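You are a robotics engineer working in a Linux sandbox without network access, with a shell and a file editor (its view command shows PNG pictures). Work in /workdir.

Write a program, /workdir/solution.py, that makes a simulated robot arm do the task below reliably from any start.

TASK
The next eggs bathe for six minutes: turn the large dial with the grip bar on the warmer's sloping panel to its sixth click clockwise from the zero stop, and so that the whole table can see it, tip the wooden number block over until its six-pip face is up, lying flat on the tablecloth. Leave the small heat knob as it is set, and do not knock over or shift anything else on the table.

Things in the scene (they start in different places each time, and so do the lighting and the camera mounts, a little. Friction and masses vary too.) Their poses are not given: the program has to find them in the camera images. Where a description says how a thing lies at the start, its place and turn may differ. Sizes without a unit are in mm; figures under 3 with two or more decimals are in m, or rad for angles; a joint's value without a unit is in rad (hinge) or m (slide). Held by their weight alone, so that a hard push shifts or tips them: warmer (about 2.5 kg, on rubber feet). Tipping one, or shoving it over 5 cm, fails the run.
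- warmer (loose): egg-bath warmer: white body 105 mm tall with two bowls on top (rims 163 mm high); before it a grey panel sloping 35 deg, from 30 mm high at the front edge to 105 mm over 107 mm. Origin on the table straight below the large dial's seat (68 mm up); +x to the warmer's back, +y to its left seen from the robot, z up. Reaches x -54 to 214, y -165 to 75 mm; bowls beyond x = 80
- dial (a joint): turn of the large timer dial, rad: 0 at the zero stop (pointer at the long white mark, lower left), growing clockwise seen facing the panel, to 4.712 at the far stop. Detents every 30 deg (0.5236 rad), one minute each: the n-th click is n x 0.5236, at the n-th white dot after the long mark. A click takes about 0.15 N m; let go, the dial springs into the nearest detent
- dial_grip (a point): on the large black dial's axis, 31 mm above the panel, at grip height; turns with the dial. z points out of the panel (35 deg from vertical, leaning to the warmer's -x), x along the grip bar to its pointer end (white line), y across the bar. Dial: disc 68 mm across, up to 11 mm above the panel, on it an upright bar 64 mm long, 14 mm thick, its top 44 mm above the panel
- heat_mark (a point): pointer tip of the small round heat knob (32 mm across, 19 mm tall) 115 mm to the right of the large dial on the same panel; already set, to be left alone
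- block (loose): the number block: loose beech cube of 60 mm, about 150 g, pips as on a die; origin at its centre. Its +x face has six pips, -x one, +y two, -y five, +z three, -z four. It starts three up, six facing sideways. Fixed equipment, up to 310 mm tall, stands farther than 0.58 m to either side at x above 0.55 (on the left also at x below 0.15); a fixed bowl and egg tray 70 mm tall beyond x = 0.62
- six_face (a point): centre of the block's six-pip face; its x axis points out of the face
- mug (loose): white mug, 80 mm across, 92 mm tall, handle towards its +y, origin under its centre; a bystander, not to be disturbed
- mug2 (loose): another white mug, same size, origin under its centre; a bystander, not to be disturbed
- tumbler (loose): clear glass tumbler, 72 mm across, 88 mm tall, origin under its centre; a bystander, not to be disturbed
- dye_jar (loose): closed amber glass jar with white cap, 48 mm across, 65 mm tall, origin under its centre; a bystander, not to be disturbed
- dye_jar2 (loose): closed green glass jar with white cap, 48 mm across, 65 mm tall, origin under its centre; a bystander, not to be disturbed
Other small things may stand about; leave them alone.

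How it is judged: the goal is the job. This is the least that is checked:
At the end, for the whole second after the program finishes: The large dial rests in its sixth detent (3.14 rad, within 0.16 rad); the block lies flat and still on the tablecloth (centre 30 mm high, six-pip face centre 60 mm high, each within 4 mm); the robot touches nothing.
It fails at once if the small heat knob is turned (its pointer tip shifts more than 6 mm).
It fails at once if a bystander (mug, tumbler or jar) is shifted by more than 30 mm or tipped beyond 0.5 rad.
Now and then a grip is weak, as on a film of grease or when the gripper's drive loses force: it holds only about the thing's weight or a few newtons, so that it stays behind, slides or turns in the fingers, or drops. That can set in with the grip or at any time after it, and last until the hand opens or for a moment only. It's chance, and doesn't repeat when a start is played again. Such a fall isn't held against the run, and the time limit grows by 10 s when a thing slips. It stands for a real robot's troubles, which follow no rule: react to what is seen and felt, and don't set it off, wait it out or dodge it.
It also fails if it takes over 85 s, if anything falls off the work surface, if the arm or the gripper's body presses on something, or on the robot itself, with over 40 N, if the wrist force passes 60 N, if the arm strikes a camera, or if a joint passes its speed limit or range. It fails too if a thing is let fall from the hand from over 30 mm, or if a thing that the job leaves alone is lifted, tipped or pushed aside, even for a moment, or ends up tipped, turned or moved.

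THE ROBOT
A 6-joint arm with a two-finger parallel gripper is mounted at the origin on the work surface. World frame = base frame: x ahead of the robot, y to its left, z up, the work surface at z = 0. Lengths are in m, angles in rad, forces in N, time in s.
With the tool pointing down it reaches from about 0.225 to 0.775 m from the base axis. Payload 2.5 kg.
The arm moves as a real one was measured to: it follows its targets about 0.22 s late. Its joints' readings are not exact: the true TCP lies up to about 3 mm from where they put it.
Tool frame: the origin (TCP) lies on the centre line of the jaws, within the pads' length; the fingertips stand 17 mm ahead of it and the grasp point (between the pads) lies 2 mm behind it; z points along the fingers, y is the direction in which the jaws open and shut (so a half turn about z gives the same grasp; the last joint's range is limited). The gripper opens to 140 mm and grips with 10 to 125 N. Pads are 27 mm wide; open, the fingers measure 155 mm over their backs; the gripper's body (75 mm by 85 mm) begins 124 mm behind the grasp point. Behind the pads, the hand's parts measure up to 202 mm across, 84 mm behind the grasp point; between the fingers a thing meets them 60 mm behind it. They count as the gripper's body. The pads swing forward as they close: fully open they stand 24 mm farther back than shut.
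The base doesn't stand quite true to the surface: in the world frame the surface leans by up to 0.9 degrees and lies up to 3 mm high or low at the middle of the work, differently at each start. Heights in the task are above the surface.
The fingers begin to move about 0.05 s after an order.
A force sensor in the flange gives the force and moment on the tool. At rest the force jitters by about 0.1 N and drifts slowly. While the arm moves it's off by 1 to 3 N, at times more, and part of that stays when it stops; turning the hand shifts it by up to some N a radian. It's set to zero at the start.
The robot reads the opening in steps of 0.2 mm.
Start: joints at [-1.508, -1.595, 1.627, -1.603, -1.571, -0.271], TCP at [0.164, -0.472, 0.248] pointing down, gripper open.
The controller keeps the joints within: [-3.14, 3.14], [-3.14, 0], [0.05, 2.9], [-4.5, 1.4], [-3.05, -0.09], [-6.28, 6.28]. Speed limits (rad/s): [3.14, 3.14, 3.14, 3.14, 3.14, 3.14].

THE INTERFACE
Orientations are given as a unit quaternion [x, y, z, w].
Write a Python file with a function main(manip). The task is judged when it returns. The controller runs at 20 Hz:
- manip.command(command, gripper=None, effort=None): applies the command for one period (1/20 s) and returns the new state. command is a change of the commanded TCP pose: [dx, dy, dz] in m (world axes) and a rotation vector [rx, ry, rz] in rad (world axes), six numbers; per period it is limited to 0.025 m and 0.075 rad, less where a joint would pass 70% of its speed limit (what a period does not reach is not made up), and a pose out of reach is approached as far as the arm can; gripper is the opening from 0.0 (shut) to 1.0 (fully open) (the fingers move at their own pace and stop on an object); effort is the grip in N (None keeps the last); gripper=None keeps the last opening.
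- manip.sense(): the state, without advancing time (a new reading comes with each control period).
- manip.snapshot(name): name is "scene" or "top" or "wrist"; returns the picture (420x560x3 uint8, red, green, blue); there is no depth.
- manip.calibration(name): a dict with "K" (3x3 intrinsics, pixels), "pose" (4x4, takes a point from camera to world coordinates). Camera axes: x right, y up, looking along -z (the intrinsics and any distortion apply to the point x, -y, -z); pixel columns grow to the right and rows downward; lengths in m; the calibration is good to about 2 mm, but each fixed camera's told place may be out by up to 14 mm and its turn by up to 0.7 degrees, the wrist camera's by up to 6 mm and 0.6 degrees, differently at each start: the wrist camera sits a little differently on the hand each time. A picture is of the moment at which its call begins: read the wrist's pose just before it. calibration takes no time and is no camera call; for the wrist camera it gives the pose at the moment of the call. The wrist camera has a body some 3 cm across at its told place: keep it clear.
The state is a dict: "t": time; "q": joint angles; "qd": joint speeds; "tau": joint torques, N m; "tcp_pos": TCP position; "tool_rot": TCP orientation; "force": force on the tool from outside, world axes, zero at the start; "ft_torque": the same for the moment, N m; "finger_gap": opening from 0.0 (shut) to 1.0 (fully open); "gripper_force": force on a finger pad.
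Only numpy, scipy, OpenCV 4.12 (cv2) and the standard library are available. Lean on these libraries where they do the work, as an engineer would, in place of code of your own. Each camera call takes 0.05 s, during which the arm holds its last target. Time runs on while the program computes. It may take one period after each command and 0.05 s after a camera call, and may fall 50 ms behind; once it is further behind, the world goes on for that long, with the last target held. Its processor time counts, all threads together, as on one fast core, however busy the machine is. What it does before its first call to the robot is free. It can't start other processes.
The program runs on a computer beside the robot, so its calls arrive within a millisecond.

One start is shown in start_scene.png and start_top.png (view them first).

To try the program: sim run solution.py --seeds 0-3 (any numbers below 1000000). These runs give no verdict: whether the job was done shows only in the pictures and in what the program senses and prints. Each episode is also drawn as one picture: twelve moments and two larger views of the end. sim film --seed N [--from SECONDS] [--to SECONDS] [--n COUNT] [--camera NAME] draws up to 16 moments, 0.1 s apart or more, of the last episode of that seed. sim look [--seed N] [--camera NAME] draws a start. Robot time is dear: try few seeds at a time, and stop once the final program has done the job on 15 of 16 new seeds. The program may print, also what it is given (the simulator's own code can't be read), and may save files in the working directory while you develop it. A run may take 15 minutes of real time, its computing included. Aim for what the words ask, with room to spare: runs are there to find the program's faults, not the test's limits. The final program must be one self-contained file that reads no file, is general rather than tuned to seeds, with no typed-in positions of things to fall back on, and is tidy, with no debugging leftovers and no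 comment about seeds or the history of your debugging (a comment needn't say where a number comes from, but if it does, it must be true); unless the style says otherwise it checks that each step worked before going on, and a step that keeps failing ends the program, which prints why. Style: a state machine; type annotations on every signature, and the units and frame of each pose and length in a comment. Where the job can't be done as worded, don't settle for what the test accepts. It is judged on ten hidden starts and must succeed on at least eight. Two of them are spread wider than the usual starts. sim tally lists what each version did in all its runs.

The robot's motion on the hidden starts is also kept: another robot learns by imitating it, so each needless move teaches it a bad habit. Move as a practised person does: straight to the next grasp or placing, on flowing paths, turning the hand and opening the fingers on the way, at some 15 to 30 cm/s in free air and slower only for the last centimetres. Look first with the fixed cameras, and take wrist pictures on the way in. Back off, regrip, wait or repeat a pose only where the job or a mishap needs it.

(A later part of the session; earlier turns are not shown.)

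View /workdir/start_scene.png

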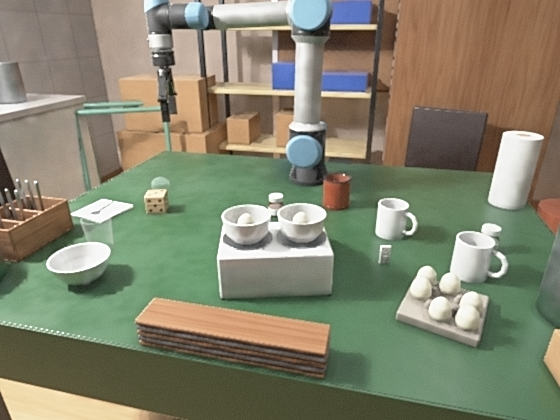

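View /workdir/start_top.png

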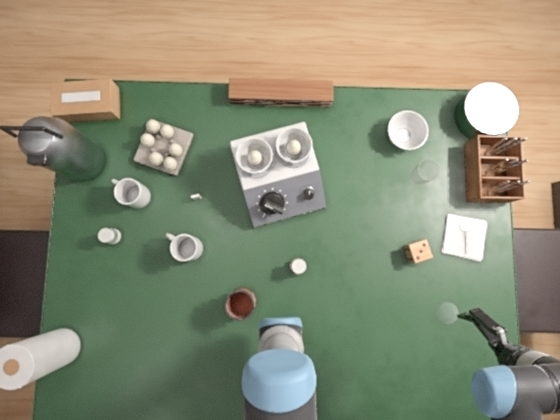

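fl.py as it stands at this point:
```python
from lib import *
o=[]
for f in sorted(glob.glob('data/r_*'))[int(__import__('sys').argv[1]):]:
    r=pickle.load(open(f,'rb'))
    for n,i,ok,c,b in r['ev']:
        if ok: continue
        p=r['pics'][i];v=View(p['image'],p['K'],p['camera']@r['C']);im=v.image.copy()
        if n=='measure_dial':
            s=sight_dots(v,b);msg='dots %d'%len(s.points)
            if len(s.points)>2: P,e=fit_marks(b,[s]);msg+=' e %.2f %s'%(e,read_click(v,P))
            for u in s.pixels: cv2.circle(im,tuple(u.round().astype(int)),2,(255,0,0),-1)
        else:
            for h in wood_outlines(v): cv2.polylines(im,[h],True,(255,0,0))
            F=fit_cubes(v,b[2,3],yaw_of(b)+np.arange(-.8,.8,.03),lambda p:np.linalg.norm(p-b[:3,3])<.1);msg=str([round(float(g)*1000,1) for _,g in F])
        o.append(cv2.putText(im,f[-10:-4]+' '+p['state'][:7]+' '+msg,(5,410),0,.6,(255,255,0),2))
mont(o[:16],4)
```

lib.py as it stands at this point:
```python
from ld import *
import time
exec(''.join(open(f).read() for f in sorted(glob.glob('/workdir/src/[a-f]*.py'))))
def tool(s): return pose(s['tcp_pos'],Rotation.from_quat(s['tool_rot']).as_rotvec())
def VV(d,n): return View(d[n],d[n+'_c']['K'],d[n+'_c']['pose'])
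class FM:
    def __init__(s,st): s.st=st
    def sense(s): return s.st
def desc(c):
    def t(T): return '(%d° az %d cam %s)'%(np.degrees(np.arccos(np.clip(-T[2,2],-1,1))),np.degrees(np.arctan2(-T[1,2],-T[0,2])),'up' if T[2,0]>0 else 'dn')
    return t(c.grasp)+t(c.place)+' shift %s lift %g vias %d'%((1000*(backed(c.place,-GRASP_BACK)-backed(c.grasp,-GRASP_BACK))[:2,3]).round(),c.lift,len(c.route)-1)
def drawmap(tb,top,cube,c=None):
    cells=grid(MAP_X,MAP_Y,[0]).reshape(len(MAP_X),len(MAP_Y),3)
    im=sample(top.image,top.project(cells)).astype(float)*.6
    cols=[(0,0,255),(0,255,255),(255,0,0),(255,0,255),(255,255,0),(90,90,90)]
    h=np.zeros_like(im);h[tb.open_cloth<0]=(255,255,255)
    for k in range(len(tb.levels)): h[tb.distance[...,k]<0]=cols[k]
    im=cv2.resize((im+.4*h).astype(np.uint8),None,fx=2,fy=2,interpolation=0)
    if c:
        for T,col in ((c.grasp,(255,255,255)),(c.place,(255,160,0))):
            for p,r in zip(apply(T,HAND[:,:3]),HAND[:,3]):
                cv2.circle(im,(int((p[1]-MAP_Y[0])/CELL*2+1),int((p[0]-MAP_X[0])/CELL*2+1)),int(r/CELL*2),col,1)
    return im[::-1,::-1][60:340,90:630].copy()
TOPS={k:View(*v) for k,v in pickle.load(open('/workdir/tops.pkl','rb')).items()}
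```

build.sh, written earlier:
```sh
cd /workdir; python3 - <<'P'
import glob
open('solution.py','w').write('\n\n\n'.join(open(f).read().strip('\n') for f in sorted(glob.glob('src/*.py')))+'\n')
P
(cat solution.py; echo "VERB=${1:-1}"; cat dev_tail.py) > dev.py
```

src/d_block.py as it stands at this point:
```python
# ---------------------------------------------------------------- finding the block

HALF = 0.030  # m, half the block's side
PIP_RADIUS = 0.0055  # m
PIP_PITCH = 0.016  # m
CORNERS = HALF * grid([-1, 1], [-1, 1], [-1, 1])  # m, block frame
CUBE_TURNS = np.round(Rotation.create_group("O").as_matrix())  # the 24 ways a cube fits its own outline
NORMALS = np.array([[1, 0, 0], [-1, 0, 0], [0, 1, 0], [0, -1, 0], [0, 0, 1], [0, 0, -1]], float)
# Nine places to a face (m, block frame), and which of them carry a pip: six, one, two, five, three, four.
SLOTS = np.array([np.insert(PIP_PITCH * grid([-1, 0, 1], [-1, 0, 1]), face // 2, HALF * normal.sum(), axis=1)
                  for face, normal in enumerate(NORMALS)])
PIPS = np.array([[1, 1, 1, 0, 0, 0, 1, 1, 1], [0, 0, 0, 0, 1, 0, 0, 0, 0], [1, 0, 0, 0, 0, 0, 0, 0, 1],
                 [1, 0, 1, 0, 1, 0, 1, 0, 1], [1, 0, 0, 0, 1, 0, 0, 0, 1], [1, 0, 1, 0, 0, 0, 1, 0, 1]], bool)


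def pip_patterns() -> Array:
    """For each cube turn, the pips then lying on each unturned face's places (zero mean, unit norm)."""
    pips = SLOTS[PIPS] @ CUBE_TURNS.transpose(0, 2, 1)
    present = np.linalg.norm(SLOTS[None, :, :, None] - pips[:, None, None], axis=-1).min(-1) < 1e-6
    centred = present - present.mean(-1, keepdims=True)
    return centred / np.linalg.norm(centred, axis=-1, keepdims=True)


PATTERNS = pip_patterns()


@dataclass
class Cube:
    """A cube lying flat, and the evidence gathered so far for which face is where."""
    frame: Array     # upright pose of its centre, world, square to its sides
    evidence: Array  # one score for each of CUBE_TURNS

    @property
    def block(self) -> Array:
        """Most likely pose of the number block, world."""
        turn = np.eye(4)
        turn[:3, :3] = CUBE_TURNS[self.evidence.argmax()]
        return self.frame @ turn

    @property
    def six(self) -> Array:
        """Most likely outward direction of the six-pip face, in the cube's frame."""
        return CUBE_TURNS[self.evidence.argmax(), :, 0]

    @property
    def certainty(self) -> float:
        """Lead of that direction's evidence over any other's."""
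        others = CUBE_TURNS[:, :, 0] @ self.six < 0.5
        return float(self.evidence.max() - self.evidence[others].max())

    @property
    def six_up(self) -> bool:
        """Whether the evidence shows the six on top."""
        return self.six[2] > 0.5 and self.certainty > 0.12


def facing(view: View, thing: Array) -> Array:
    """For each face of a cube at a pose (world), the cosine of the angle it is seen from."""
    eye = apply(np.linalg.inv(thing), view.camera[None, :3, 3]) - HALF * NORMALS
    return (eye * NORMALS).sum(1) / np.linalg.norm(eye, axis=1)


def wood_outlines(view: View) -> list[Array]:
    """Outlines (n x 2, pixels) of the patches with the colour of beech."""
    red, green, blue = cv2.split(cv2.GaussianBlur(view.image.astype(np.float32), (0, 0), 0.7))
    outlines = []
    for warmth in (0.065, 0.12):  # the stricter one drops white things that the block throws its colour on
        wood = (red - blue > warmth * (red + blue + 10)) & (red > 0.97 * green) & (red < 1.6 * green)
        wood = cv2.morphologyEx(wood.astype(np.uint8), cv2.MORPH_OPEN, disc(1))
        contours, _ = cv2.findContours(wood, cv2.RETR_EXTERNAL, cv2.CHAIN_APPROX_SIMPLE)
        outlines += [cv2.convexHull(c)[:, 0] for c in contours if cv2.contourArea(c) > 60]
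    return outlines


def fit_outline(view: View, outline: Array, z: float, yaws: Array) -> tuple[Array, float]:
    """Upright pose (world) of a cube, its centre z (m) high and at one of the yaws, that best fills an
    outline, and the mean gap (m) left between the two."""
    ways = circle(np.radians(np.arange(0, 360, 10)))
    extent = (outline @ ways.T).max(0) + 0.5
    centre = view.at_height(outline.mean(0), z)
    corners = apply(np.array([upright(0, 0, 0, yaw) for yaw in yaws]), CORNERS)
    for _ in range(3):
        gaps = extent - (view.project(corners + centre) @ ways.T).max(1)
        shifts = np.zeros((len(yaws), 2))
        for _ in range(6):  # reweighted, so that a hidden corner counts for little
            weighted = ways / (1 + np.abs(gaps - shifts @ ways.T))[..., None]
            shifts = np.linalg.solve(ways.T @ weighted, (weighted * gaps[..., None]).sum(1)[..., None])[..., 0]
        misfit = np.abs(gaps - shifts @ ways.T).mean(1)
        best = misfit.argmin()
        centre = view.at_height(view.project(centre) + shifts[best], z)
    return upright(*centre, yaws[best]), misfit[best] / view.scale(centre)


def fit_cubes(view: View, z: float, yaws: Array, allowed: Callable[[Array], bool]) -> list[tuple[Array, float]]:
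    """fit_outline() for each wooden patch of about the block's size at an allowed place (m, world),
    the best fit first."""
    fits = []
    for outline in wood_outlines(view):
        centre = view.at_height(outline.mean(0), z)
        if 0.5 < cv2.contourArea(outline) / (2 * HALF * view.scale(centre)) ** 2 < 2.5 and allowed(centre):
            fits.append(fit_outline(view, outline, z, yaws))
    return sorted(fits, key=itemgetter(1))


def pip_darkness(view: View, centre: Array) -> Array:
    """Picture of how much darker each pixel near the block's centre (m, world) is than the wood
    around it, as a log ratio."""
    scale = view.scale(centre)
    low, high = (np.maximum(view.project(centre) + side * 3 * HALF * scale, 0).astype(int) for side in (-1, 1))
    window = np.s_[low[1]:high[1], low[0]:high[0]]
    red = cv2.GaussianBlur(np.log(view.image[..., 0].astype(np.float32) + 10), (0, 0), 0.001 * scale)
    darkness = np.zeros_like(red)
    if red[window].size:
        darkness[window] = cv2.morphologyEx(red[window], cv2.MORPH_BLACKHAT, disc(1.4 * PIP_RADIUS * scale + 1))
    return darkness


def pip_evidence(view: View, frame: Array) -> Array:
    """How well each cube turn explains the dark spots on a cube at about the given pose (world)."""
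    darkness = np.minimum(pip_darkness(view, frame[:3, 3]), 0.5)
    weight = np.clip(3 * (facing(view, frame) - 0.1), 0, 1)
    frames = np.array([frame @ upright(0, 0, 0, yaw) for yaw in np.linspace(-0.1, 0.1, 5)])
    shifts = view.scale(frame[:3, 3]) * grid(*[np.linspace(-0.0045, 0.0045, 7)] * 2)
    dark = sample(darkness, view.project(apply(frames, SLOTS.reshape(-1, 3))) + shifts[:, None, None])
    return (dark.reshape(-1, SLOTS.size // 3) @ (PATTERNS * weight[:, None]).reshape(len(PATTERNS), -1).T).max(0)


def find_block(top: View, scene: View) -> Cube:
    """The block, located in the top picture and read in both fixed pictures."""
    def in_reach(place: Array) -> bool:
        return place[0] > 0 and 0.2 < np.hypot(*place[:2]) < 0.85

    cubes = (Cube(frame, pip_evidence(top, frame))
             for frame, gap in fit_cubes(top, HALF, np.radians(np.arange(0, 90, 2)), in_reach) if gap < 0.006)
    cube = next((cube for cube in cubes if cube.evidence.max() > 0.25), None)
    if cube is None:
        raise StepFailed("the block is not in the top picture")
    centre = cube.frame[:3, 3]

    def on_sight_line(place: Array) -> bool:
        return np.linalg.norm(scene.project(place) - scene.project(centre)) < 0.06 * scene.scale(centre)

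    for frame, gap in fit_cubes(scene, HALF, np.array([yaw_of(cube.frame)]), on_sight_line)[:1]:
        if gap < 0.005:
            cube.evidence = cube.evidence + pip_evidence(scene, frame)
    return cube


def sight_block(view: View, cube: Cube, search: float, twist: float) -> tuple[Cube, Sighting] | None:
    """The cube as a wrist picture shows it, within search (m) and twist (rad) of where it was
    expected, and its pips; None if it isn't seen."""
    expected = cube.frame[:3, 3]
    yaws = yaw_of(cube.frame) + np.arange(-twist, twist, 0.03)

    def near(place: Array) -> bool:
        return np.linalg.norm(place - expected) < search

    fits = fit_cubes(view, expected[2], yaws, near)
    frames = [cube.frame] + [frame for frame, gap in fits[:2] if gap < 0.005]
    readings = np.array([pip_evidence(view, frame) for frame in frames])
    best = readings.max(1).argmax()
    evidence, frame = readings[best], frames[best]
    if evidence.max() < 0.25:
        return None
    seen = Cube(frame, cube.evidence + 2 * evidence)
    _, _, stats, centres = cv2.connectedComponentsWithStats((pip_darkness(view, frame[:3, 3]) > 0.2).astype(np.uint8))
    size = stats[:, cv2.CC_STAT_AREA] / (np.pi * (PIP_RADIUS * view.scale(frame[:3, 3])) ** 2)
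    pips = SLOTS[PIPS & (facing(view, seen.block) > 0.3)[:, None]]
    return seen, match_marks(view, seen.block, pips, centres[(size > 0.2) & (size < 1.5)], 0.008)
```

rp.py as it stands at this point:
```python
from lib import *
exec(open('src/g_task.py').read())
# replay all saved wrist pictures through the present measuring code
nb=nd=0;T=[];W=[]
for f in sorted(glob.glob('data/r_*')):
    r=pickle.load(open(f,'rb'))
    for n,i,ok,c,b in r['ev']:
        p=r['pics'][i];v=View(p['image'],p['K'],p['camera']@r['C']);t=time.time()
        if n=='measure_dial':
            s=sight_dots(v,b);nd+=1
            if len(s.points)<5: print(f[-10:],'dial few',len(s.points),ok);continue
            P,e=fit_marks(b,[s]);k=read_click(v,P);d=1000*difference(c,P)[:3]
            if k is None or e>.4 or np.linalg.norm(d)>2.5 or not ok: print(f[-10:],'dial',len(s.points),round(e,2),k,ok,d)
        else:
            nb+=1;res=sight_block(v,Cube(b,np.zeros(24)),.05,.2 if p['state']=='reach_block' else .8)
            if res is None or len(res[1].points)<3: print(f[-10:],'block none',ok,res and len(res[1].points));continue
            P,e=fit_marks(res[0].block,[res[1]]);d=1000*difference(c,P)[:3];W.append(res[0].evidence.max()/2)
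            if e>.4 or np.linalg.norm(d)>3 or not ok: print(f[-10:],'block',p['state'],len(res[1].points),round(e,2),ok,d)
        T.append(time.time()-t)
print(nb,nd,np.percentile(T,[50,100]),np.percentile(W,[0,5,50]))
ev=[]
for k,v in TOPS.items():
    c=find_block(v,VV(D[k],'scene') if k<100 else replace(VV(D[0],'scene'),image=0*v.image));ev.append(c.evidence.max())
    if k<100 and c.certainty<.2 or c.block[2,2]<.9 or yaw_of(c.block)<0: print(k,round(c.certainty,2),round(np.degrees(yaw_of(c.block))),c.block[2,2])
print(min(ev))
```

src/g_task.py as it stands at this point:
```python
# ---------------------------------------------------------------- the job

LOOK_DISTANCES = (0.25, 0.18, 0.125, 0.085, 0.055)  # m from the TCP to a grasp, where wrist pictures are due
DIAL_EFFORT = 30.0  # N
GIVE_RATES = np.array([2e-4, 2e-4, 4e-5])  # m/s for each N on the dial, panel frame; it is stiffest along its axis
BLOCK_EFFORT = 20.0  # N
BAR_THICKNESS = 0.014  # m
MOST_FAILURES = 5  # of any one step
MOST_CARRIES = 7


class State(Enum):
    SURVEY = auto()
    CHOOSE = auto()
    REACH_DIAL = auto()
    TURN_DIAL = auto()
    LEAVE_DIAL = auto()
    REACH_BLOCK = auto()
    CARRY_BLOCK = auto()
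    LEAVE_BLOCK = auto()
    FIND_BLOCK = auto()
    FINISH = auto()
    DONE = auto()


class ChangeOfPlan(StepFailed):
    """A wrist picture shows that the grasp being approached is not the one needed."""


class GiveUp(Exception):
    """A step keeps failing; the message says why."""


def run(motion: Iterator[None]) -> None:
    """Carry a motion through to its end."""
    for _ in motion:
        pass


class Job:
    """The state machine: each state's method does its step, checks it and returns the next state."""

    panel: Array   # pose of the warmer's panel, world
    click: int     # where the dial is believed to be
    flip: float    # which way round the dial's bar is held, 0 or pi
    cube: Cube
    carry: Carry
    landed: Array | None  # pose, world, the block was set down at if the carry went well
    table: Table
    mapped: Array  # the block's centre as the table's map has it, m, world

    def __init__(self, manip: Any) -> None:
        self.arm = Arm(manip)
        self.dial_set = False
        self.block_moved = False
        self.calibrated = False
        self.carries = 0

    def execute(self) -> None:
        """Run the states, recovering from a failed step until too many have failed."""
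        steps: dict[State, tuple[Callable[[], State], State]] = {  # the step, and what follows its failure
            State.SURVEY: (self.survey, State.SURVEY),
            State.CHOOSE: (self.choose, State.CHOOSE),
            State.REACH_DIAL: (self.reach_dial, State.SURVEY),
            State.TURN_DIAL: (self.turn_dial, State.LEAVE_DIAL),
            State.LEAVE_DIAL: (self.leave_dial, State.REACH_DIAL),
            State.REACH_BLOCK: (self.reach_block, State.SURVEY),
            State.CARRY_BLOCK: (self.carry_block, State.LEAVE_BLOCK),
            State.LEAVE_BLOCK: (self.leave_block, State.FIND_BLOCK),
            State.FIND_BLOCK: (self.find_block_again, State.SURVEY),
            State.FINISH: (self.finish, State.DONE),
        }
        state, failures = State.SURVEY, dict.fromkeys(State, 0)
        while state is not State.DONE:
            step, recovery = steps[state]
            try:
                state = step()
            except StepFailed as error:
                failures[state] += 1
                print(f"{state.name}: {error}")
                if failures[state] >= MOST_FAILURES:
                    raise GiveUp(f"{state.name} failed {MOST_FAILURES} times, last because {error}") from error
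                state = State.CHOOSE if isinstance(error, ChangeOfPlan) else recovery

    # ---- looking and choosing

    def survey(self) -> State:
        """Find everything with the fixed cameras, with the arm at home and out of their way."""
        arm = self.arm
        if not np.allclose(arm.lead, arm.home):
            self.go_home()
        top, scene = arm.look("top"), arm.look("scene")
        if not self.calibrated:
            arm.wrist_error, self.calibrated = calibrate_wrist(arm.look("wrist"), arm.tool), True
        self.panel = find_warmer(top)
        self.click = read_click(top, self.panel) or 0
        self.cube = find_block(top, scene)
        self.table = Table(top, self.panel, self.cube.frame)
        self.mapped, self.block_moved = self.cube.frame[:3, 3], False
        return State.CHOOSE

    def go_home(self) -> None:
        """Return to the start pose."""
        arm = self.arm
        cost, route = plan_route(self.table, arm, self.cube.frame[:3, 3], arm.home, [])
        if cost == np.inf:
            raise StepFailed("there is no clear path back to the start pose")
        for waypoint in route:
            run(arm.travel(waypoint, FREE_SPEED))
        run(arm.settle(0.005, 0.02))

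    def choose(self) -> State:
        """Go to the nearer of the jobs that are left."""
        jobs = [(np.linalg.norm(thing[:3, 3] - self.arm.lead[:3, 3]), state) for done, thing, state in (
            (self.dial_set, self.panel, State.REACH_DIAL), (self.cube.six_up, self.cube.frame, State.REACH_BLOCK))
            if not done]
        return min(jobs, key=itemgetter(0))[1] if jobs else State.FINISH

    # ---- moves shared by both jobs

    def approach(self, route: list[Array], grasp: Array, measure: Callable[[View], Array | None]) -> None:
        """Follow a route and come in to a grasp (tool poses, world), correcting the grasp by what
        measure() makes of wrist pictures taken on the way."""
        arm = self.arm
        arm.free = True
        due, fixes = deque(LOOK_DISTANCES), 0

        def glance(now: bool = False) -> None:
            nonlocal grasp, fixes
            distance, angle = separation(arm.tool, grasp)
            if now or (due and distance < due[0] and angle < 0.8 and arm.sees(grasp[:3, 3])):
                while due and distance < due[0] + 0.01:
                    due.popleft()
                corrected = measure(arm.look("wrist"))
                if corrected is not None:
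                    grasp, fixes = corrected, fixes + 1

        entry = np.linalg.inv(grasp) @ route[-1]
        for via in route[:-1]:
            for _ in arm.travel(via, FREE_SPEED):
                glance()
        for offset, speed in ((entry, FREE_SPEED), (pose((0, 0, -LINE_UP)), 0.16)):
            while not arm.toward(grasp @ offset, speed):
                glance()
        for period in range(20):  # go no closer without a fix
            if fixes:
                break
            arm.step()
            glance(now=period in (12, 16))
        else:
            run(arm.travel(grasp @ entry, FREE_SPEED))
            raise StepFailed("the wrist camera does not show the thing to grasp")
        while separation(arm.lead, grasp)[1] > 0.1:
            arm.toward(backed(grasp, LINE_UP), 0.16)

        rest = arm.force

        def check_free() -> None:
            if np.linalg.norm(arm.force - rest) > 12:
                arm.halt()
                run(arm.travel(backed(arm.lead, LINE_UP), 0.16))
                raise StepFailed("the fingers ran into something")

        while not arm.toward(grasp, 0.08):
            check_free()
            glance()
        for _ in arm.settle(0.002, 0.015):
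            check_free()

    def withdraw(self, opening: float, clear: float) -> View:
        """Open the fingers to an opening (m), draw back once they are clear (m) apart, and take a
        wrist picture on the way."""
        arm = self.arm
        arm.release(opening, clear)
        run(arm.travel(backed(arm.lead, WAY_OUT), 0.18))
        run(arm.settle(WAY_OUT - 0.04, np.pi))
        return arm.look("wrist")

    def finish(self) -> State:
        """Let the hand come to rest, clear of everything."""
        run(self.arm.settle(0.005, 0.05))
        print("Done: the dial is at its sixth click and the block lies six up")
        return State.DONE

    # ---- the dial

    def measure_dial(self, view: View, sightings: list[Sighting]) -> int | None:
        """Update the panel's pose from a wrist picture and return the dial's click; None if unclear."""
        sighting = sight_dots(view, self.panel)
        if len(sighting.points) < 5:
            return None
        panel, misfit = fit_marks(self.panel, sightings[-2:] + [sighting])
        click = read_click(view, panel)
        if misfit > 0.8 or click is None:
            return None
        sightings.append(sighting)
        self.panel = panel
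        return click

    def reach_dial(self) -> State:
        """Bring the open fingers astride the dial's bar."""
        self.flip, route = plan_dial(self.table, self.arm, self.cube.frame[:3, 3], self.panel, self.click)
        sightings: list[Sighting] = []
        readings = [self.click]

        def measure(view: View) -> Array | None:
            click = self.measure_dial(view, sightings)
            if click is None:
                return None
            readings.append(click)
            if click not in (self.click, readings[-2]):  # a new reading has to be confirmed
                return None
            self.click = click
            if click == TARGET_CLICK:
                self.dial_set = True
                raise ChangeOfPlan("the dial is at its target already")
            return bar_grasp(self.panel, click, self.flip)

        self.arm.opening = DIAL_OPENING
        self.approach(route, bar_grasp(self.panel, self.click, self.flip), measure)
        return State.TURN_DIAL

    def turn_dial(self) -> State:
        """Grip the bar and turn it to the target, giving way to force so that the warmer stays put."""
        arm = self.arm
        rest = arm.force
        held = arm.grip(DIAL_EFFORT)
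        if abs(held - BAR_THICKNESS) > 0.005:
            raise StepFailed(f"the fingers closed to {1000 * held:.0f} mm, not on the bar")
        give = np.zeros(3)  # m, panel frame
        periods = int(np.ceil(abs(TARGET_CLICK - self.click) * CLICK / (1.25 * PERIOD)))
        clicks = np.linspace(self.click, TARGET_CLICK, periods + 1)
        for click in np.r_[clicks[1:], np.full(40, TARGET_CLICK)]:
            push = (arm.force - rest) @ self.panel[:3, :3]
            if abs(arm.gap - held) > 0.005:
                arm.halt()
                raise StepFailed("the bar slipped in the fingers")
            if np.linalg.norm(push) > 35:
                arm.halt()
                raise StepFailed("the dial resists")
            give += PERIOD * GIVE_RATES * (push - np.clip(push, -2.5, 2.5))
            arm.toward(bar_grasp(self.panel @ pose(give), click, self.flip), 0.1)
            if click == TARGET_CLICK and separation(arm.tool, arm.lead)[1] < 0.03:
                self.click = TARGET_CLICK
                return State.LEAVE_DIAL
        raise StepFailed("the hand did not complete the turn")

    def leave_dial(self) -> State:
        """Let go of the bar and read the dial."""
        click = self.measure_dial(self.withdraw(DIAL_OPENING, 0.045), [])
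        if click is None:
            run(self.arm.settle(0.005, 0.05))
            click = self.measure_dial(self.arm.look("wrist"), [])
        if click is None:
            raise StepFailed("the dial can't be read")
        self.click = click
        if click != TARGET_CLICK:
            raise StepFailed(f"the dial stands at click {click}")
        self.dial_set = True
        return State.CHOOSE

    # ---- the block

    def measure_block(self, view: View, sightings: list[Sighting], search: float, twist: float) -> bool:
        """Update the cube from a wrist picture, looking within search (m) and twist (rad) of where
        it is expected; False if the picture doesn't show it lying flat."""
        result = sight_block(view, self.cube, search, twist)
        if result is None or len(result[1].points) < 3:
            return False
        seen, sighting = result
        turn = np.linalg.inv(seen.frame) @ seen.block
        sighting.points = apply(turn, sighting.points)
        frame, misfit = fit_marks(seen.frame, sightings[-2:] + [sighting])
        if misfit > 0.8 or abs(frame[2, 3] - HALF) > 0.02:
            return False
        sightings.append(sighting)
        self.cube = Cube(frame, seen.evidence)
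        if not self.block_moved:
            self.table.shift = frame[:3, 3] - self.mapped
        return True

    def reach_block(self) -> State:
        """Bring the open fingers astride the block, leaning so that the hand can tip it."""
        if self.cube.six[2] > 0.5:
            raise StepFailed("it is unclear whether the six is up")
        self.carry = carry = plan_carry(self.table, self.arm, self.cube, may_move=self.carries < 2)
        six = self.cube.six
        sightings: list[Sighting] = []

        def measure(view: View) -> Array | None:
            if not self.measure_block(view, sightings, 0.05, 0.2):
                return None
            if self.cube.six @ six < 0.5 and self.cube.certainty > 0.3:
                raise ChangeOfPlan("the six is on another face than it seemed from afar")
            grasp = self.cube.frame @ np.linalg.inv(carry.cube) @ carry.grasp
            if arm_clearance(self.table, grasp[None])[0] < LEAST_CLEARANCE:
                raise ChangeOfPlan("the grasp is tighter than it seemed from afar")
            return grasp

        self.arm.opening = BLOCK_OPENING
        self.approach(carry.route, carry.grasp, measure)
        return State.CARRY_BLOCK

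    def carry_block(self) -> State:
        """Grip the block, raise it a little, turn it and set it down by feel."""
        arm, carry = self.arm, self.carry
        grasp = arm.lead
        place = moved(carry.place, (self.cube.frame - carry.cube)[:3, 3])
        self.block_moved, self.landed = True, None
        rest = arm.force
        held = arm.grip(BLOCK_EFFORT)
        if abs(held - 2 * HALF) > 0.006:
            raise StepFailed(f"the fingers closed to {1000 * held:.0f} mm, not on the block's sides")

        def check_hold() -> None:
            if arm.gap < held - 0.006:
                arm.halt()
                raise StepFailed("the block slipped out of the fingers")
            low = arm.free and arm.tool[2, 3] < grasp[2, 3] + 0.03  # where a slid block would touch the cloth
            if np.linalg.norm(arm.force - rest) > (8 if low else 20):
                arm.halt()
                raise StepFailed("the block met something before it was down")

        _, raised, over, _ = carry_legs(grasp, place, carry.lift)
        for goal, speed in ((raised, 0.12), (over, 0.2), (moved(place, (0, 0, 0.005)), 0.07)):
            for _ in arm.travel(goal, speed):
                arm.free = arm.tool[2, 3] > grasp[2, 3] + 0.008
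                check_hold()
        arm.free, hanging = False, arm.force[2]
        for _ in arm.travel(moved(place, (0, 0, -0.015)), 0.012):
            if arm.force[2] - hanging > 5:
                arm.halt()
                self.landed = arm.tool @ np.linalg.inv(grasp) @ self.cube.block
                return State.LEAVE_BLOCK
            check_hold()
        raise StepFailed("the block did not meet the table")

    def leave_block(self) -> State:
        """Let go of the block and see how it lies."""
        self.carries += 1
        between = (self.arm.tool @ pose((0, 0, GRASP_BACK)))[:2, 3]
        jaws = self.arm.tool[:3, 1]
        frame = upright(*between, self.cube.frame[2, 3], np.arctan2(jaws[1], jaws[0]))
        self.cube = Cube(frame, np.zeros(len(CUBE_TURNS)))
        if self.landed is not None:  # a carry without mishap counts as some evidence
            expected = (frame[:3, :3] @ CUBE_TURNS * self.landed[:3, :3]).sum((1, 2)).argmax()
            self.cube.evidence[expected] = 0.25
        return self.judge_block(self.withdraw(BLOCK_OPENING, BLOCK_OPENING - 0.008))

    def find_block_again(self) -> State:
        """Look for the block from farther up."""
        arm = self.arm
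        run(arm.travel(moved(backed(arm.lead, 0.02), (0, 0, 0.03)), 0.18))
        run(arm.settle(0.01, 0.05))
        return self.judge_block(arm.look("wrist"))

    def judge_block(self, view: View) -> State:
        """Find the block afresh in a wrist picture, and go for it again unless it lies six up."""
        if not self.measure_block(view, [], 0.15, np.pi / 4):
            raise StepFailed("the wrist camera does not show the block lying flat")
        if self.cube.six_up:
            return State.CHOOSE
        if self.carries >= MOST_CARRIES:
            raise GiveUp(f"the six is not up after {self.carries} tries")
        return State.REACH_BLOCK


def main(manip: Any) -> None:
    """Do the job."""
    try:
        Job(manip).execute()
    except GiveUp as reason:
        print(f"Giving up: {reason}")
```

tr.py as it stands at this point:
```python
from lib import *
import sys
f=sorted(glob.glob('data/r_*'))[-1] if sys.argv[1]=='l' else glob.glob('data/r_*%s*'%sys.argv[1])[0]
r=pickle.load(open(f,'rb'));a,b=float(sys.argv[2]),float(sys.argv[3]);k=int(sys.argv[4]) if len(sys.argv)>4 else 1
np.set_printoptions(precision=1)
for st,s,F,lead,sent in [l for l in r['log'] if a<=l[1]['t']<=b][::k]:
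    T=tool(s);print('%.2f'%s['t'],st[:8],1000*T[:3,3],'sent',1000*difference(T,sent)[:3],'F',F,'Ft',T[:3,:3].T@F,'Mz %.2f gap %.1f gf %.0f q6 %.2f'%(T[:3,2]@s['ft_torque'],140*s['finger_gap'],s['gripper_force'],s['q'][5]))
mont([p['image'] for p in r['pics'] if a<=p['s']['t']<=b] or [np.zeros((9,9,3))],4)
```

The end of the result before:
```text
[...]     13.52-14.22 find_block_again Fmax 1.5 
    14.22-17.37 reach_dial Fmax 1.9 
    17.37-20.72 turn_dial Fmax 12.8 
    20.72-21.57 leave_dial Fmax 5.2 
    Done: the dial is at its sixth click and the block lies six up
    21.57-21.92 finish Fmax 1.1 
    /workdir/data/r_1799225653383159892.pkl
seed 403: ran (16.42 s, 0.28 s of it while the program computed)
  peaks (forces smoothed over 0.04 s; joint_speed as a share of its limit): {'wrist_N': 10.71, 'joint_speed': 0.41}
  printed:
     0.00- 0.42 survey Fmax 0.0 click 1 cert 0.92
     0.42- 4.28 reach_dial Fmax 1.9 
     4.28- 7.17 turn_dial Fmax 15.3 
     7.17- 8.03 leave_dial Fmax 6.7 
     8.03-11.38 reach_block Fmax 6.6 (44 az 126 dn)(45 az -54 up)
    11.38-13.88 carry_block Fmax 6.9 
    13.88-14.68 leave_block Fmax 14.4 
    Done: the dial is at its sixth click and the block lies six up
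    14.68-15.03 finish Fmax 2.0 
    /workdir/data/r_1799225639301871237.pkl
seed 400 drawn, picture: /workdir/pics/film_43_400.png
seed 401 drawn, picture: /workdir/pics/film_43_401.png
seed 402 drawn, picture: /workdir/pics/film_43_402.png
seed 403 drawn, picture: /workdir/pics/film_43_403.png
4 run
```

```bash
cd /workdir; python3 fl.py -4; cp m.png m2.png; python3 tr.py 3383159892 3.7 14.3 1000 >/dev/null; python3 tr.py 3383159892 4 4.9 2 2>/dev/null | cut -c1-150;python3 tr.py 3383159892 4.5 14.3 1000 >/dev/null; cat > g.py <<'E'
from lib import *
r=pickle.load(open(glob.glob('data/r_*3383159892*')[0],'rb'))
for n,i,ok,c,b in r['ev']:
    if ok: continue
    p=r['pics'][i];v=View(p['image'],p['K'],p['camera']@r['C']);res=sight_block(v,Cube(b,np.zeros(24)),.15,.78)
    print(res and (res[0].six,res[0].evidence.max(),res[1].points,res[1].pixels,fit_marks(res[0].block,[res[1]])[1]))
    mont([crop(v.image,v.project(b[:3,3]),70,4),crop(np.dstack([np.clip(pip_darkness(v,b[:3,3])*500,0,255)]*3).astype(np.uint8),v.project(b[:3,3]),70,4)],2,'m3.png')
E
python3 g.py
```

View /workdir/m2.png

View /workdir/m3.png

```text
4.01 carry_bl [ 397.2 -206.    41.1] sent [-0.1  0.1  0.3] F [-0.2 -0.9  1.4] Ft [ 1.2  0.7 -0.8] Mz -0.04 gap 59.5 gf 22 q6 0.09
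4.11 carry_bl [ 397.  -205.8   41.5] sent [ 0.1 -0.1  3.9] F [-0.3  0.3 -0.9] Ft [-0.9  0.1  0.5] Mz -0.02 gap 59.8 gf 5 q6 0.09
4.21 carry_bl [ 397.  -205.7   44.1] sent [ 0.1 -0.1  7.5] F [ 0.7 -0.1 -0.5] Ft [ 0.2 -0.5  0.7] Mz -0.02 gap 60.0 gf 3 q6 0.09
4.31 carry_bl [ 397.1 -205.8   48.4] sent [ 0.2 -0.1  9.5] F [ 0.1  0.6 -1.1] Ft [-0.9 -0.4  0.7] Mz -0.01 gap 60.0 gf 2 q6 0.09
4.41 carry_bl [ 397.5 -206.1   53.1] sent [ 0.1 -0.   8.7] F [-0.5  0.1 -0.6] Ft [-0.7  0.3  0.2] Mz 0.01 gap 60.0 gf 2 q6 0.08
4.51 carry_bl [ 398.3 -206.7   56.6] sent [-0.3  0.3  5.8] F [-0.5  0.2 -1.2] Ft [-1.   0.2  0.8] Mz 0.01 gap 60.0 gf 2 q6 0.06
4.61 carry_bl [ 399.3 -207.4   58.2] sent [-0.7  0.8  4.1] F [ 0.2  0.2 -0.2] Ft [-0.1 -0.3  0.1] Mz 0.01 gap 60.0 gf 2 q6 0.04
4.71 carry_bl [ 400.2 -208.1   58.9] sent [-1.1  1.2  3.3] F [ 0.4 -0.3  0.3] Ft [ 0.5 -0.  -0.1] Mz 0.02 gap 60.0 gf 3 q6 0.01
4.81 carry_bl [ 401.2 -208.8   59.7] sent [-1.5  1.6  2.4] F [ 2.3 -2.9  9.6] Ft [ 5.8  1.6 -8.4] Mz 0.15 gap 59.1 gf 25 q6 -0.02
(array([0., 0., 1.]), np.float64(1.7981965541471654), array([[0.   , 0.   , 0.03 ],
       [0.016, 0.016, 0.03 ]]), array([[245.6075, 211.4892],
       [266.7897, 231.4462]]), 0.005004029511880503)
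```

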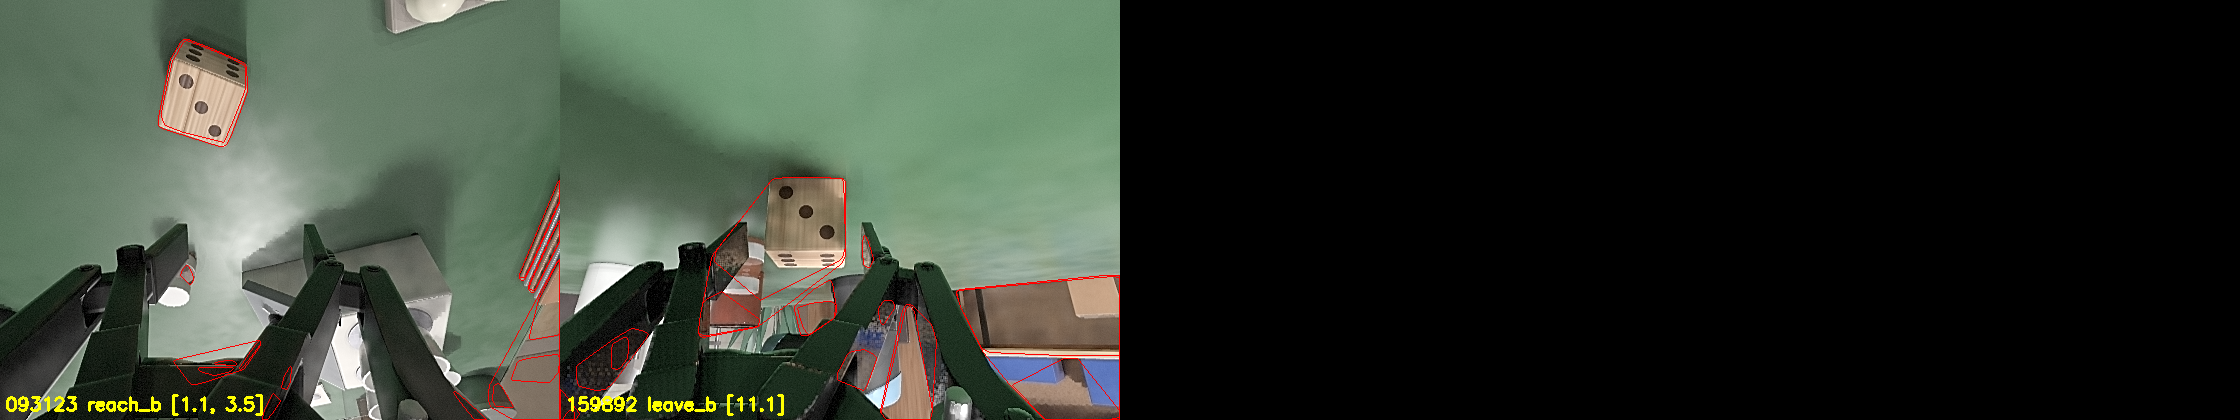

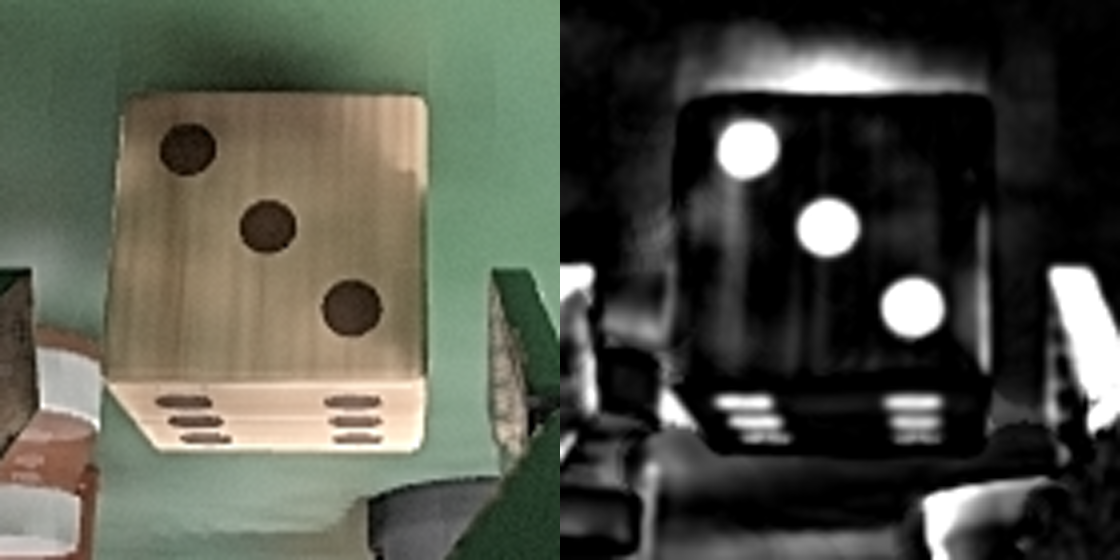

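```bash
cd /workdir; python3 - <<'E'
def R(a,b):
    global s
    assert s.count(a)==1,a
    s=s.replace(a,b)
s=open('src/d_block.py').read()
a=s.index("    _, _, stats, centres")
s=s[:a]+'''    pips = SLOTS[PIPS & (facing(view, seen.block) > 0.3)[:, None]]
    return seen, match_marks(view, seen.block, pips, dark_spots(view, frame[:3, 3]), 0.008)
'''
R('''def pip_evidence(''','''def dark_spots(view: View, centre: Array) -> Array:
    """Middles (n x 2, pixels) of the pip-sized dark spots near the block's centre (m, world)."""
    darkness, area = pip_darkness(view, centre), np.pi * (PIP_RADIUS * view.scale(centre)) ** 2
    spots = []
    for threshold in (0.2, 0.4):  # the higher one parts a pip from dark grain beside it
        _, _, stats, middles = cv2.connectedComponentsWithStats((darkness > threshold).astype(np.uint8))
        size = stats[:, cv2.CC_STAT_AREA] / area
        spots.append(middles[(size > 0.2) & (size < 1.5)])
    return np.vstack(spots)


def pip_evidence(''')
open('src/d_block.py','w').write(s)
s=open('src/g_task.py').read()
R("    landed: Array | None  # pose, world, the block was set down at if the carry went well\n","    expected: Array  # pose, world, the block should have after a carry: as set down, or else as before\n")
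R("self.block_moved, self.landed = True, None","self.block_moved, self.expected = True, self.cube.block")
R("self.landed = arm.tool","self.expected = arm.tool")
R('''        if self.landed is not None:  # a carry without mishap counts as some evidence
            expected = (frame[:3, :3] @ CUBE_TURNS * self.landed[:3, :3]).sum((1, 2)).argmax()
            self.cube.evidence[expected] = 0.25
''','''        likeness = (frame[:3, :3] @ CUBE_TURNS * self.expected[:3, :3]).sum((1, 2))
        self.cube.evidence[likeness.argmax()] = 0.25  # decides only what the picture leaves open
''')
open('src/g_task.py','w').write(s)
E
sh build.sh 0; python3 rp.py; cat > sp.py <<'E'
from lib import *
im=np.full((600,1600,3),255,np.uint8)
for k,f in enumerate([glob.glob('data/r_*%s*'%x)[0] for x in ('9619093123','2357443173')]):
    L=pickle.load(open(f,'rb'))['log'];t=np.array([l[1]['t'] for l in L]);T=[tool(l[1]) for l in L]
    v=np.array([separation(a,b) for a,b in zip(T,T[1:])])/np.diff(t)[:,None]
    for j,(sc,c) in enumerate(((800,(255,0,0)),(150,(0,0,255)))): cv2.polylines(im,[np.c_[t[1:]*100,300*k+290-v[:,j]*sc].astype(np.int32)],False,c)
    cv2.line(im,(0,300*k+290),(1600,300*k+290),(0,0,0));cv2.line(im,(0,300*k+50),(1600,300*k+50),(200,200,200))
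mont([im],1)
E
python3 sp.py
```

View /workdir/m.png

```text
482743.pkl block reach_block 5 0.23 True [-1.8097 -0.0034  2.7609]
482743.pkl dial 5 0.28 None False [-7.6738 -5.0392  7.1645]
482743.pkl dial 8 0.15 None False [-6.8472 -2.022   5.1512]
247413.pkl block reach_block 9 0.67 True [-0.1141 -0.0503 -0.1775]
247413.pkl block reach_block 6 0.12 False [0.2744 0.2865 0.358 ]
128781.pkl block reach_block 9 0.09 True [-1.1206 -2.3511 -3.164 ]
513662.pkl block reach_block 3 0.03 True [-1.4754  0.8136  2.9168]
513662.pkl block reach_block 9 0.12 False [-0.8726  0.6691  0.6744]
513662.pkl block reach_block 9 0.12 False [-1.0366  1.038   0.5392]
951392.pkl block reach_block 3 0.03 False [ 0.4521  0.4901 -1.0975]
810808.pkl dial 8 0.13 6 False [-1.5282  0.8877  1.0668]
345956.pkl block reach_block 9 0.16 True [ 0.6604 -2.3986 -3.7213]
345956.pkl block reach_block 9 0.11 True [ 0.6197 -1.8265 -2.7786]
093123.pkl block reach_block 3 0.01 False [-10.3021  -3.267    4.053 ]
159892.pkl block reach_block 9 0.12 True [ 1.5611 -1.0016 -3.2314]
159892.pkl block leave_block 3 0.05 False [-0.2158 -0.9656  0.6734]
112 94 [0.0183 0.0394] [0.5191 0.6567 1.0617]
111 0.0 -68 1.0
177 0.0 -56 1.0
200 0.0 -118 1.0
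3 0.05 72 1.0
4 0.02 42 1.0
13 0.04 36 1.0
22 0.05 124 1.0
0.39638541969952756
```

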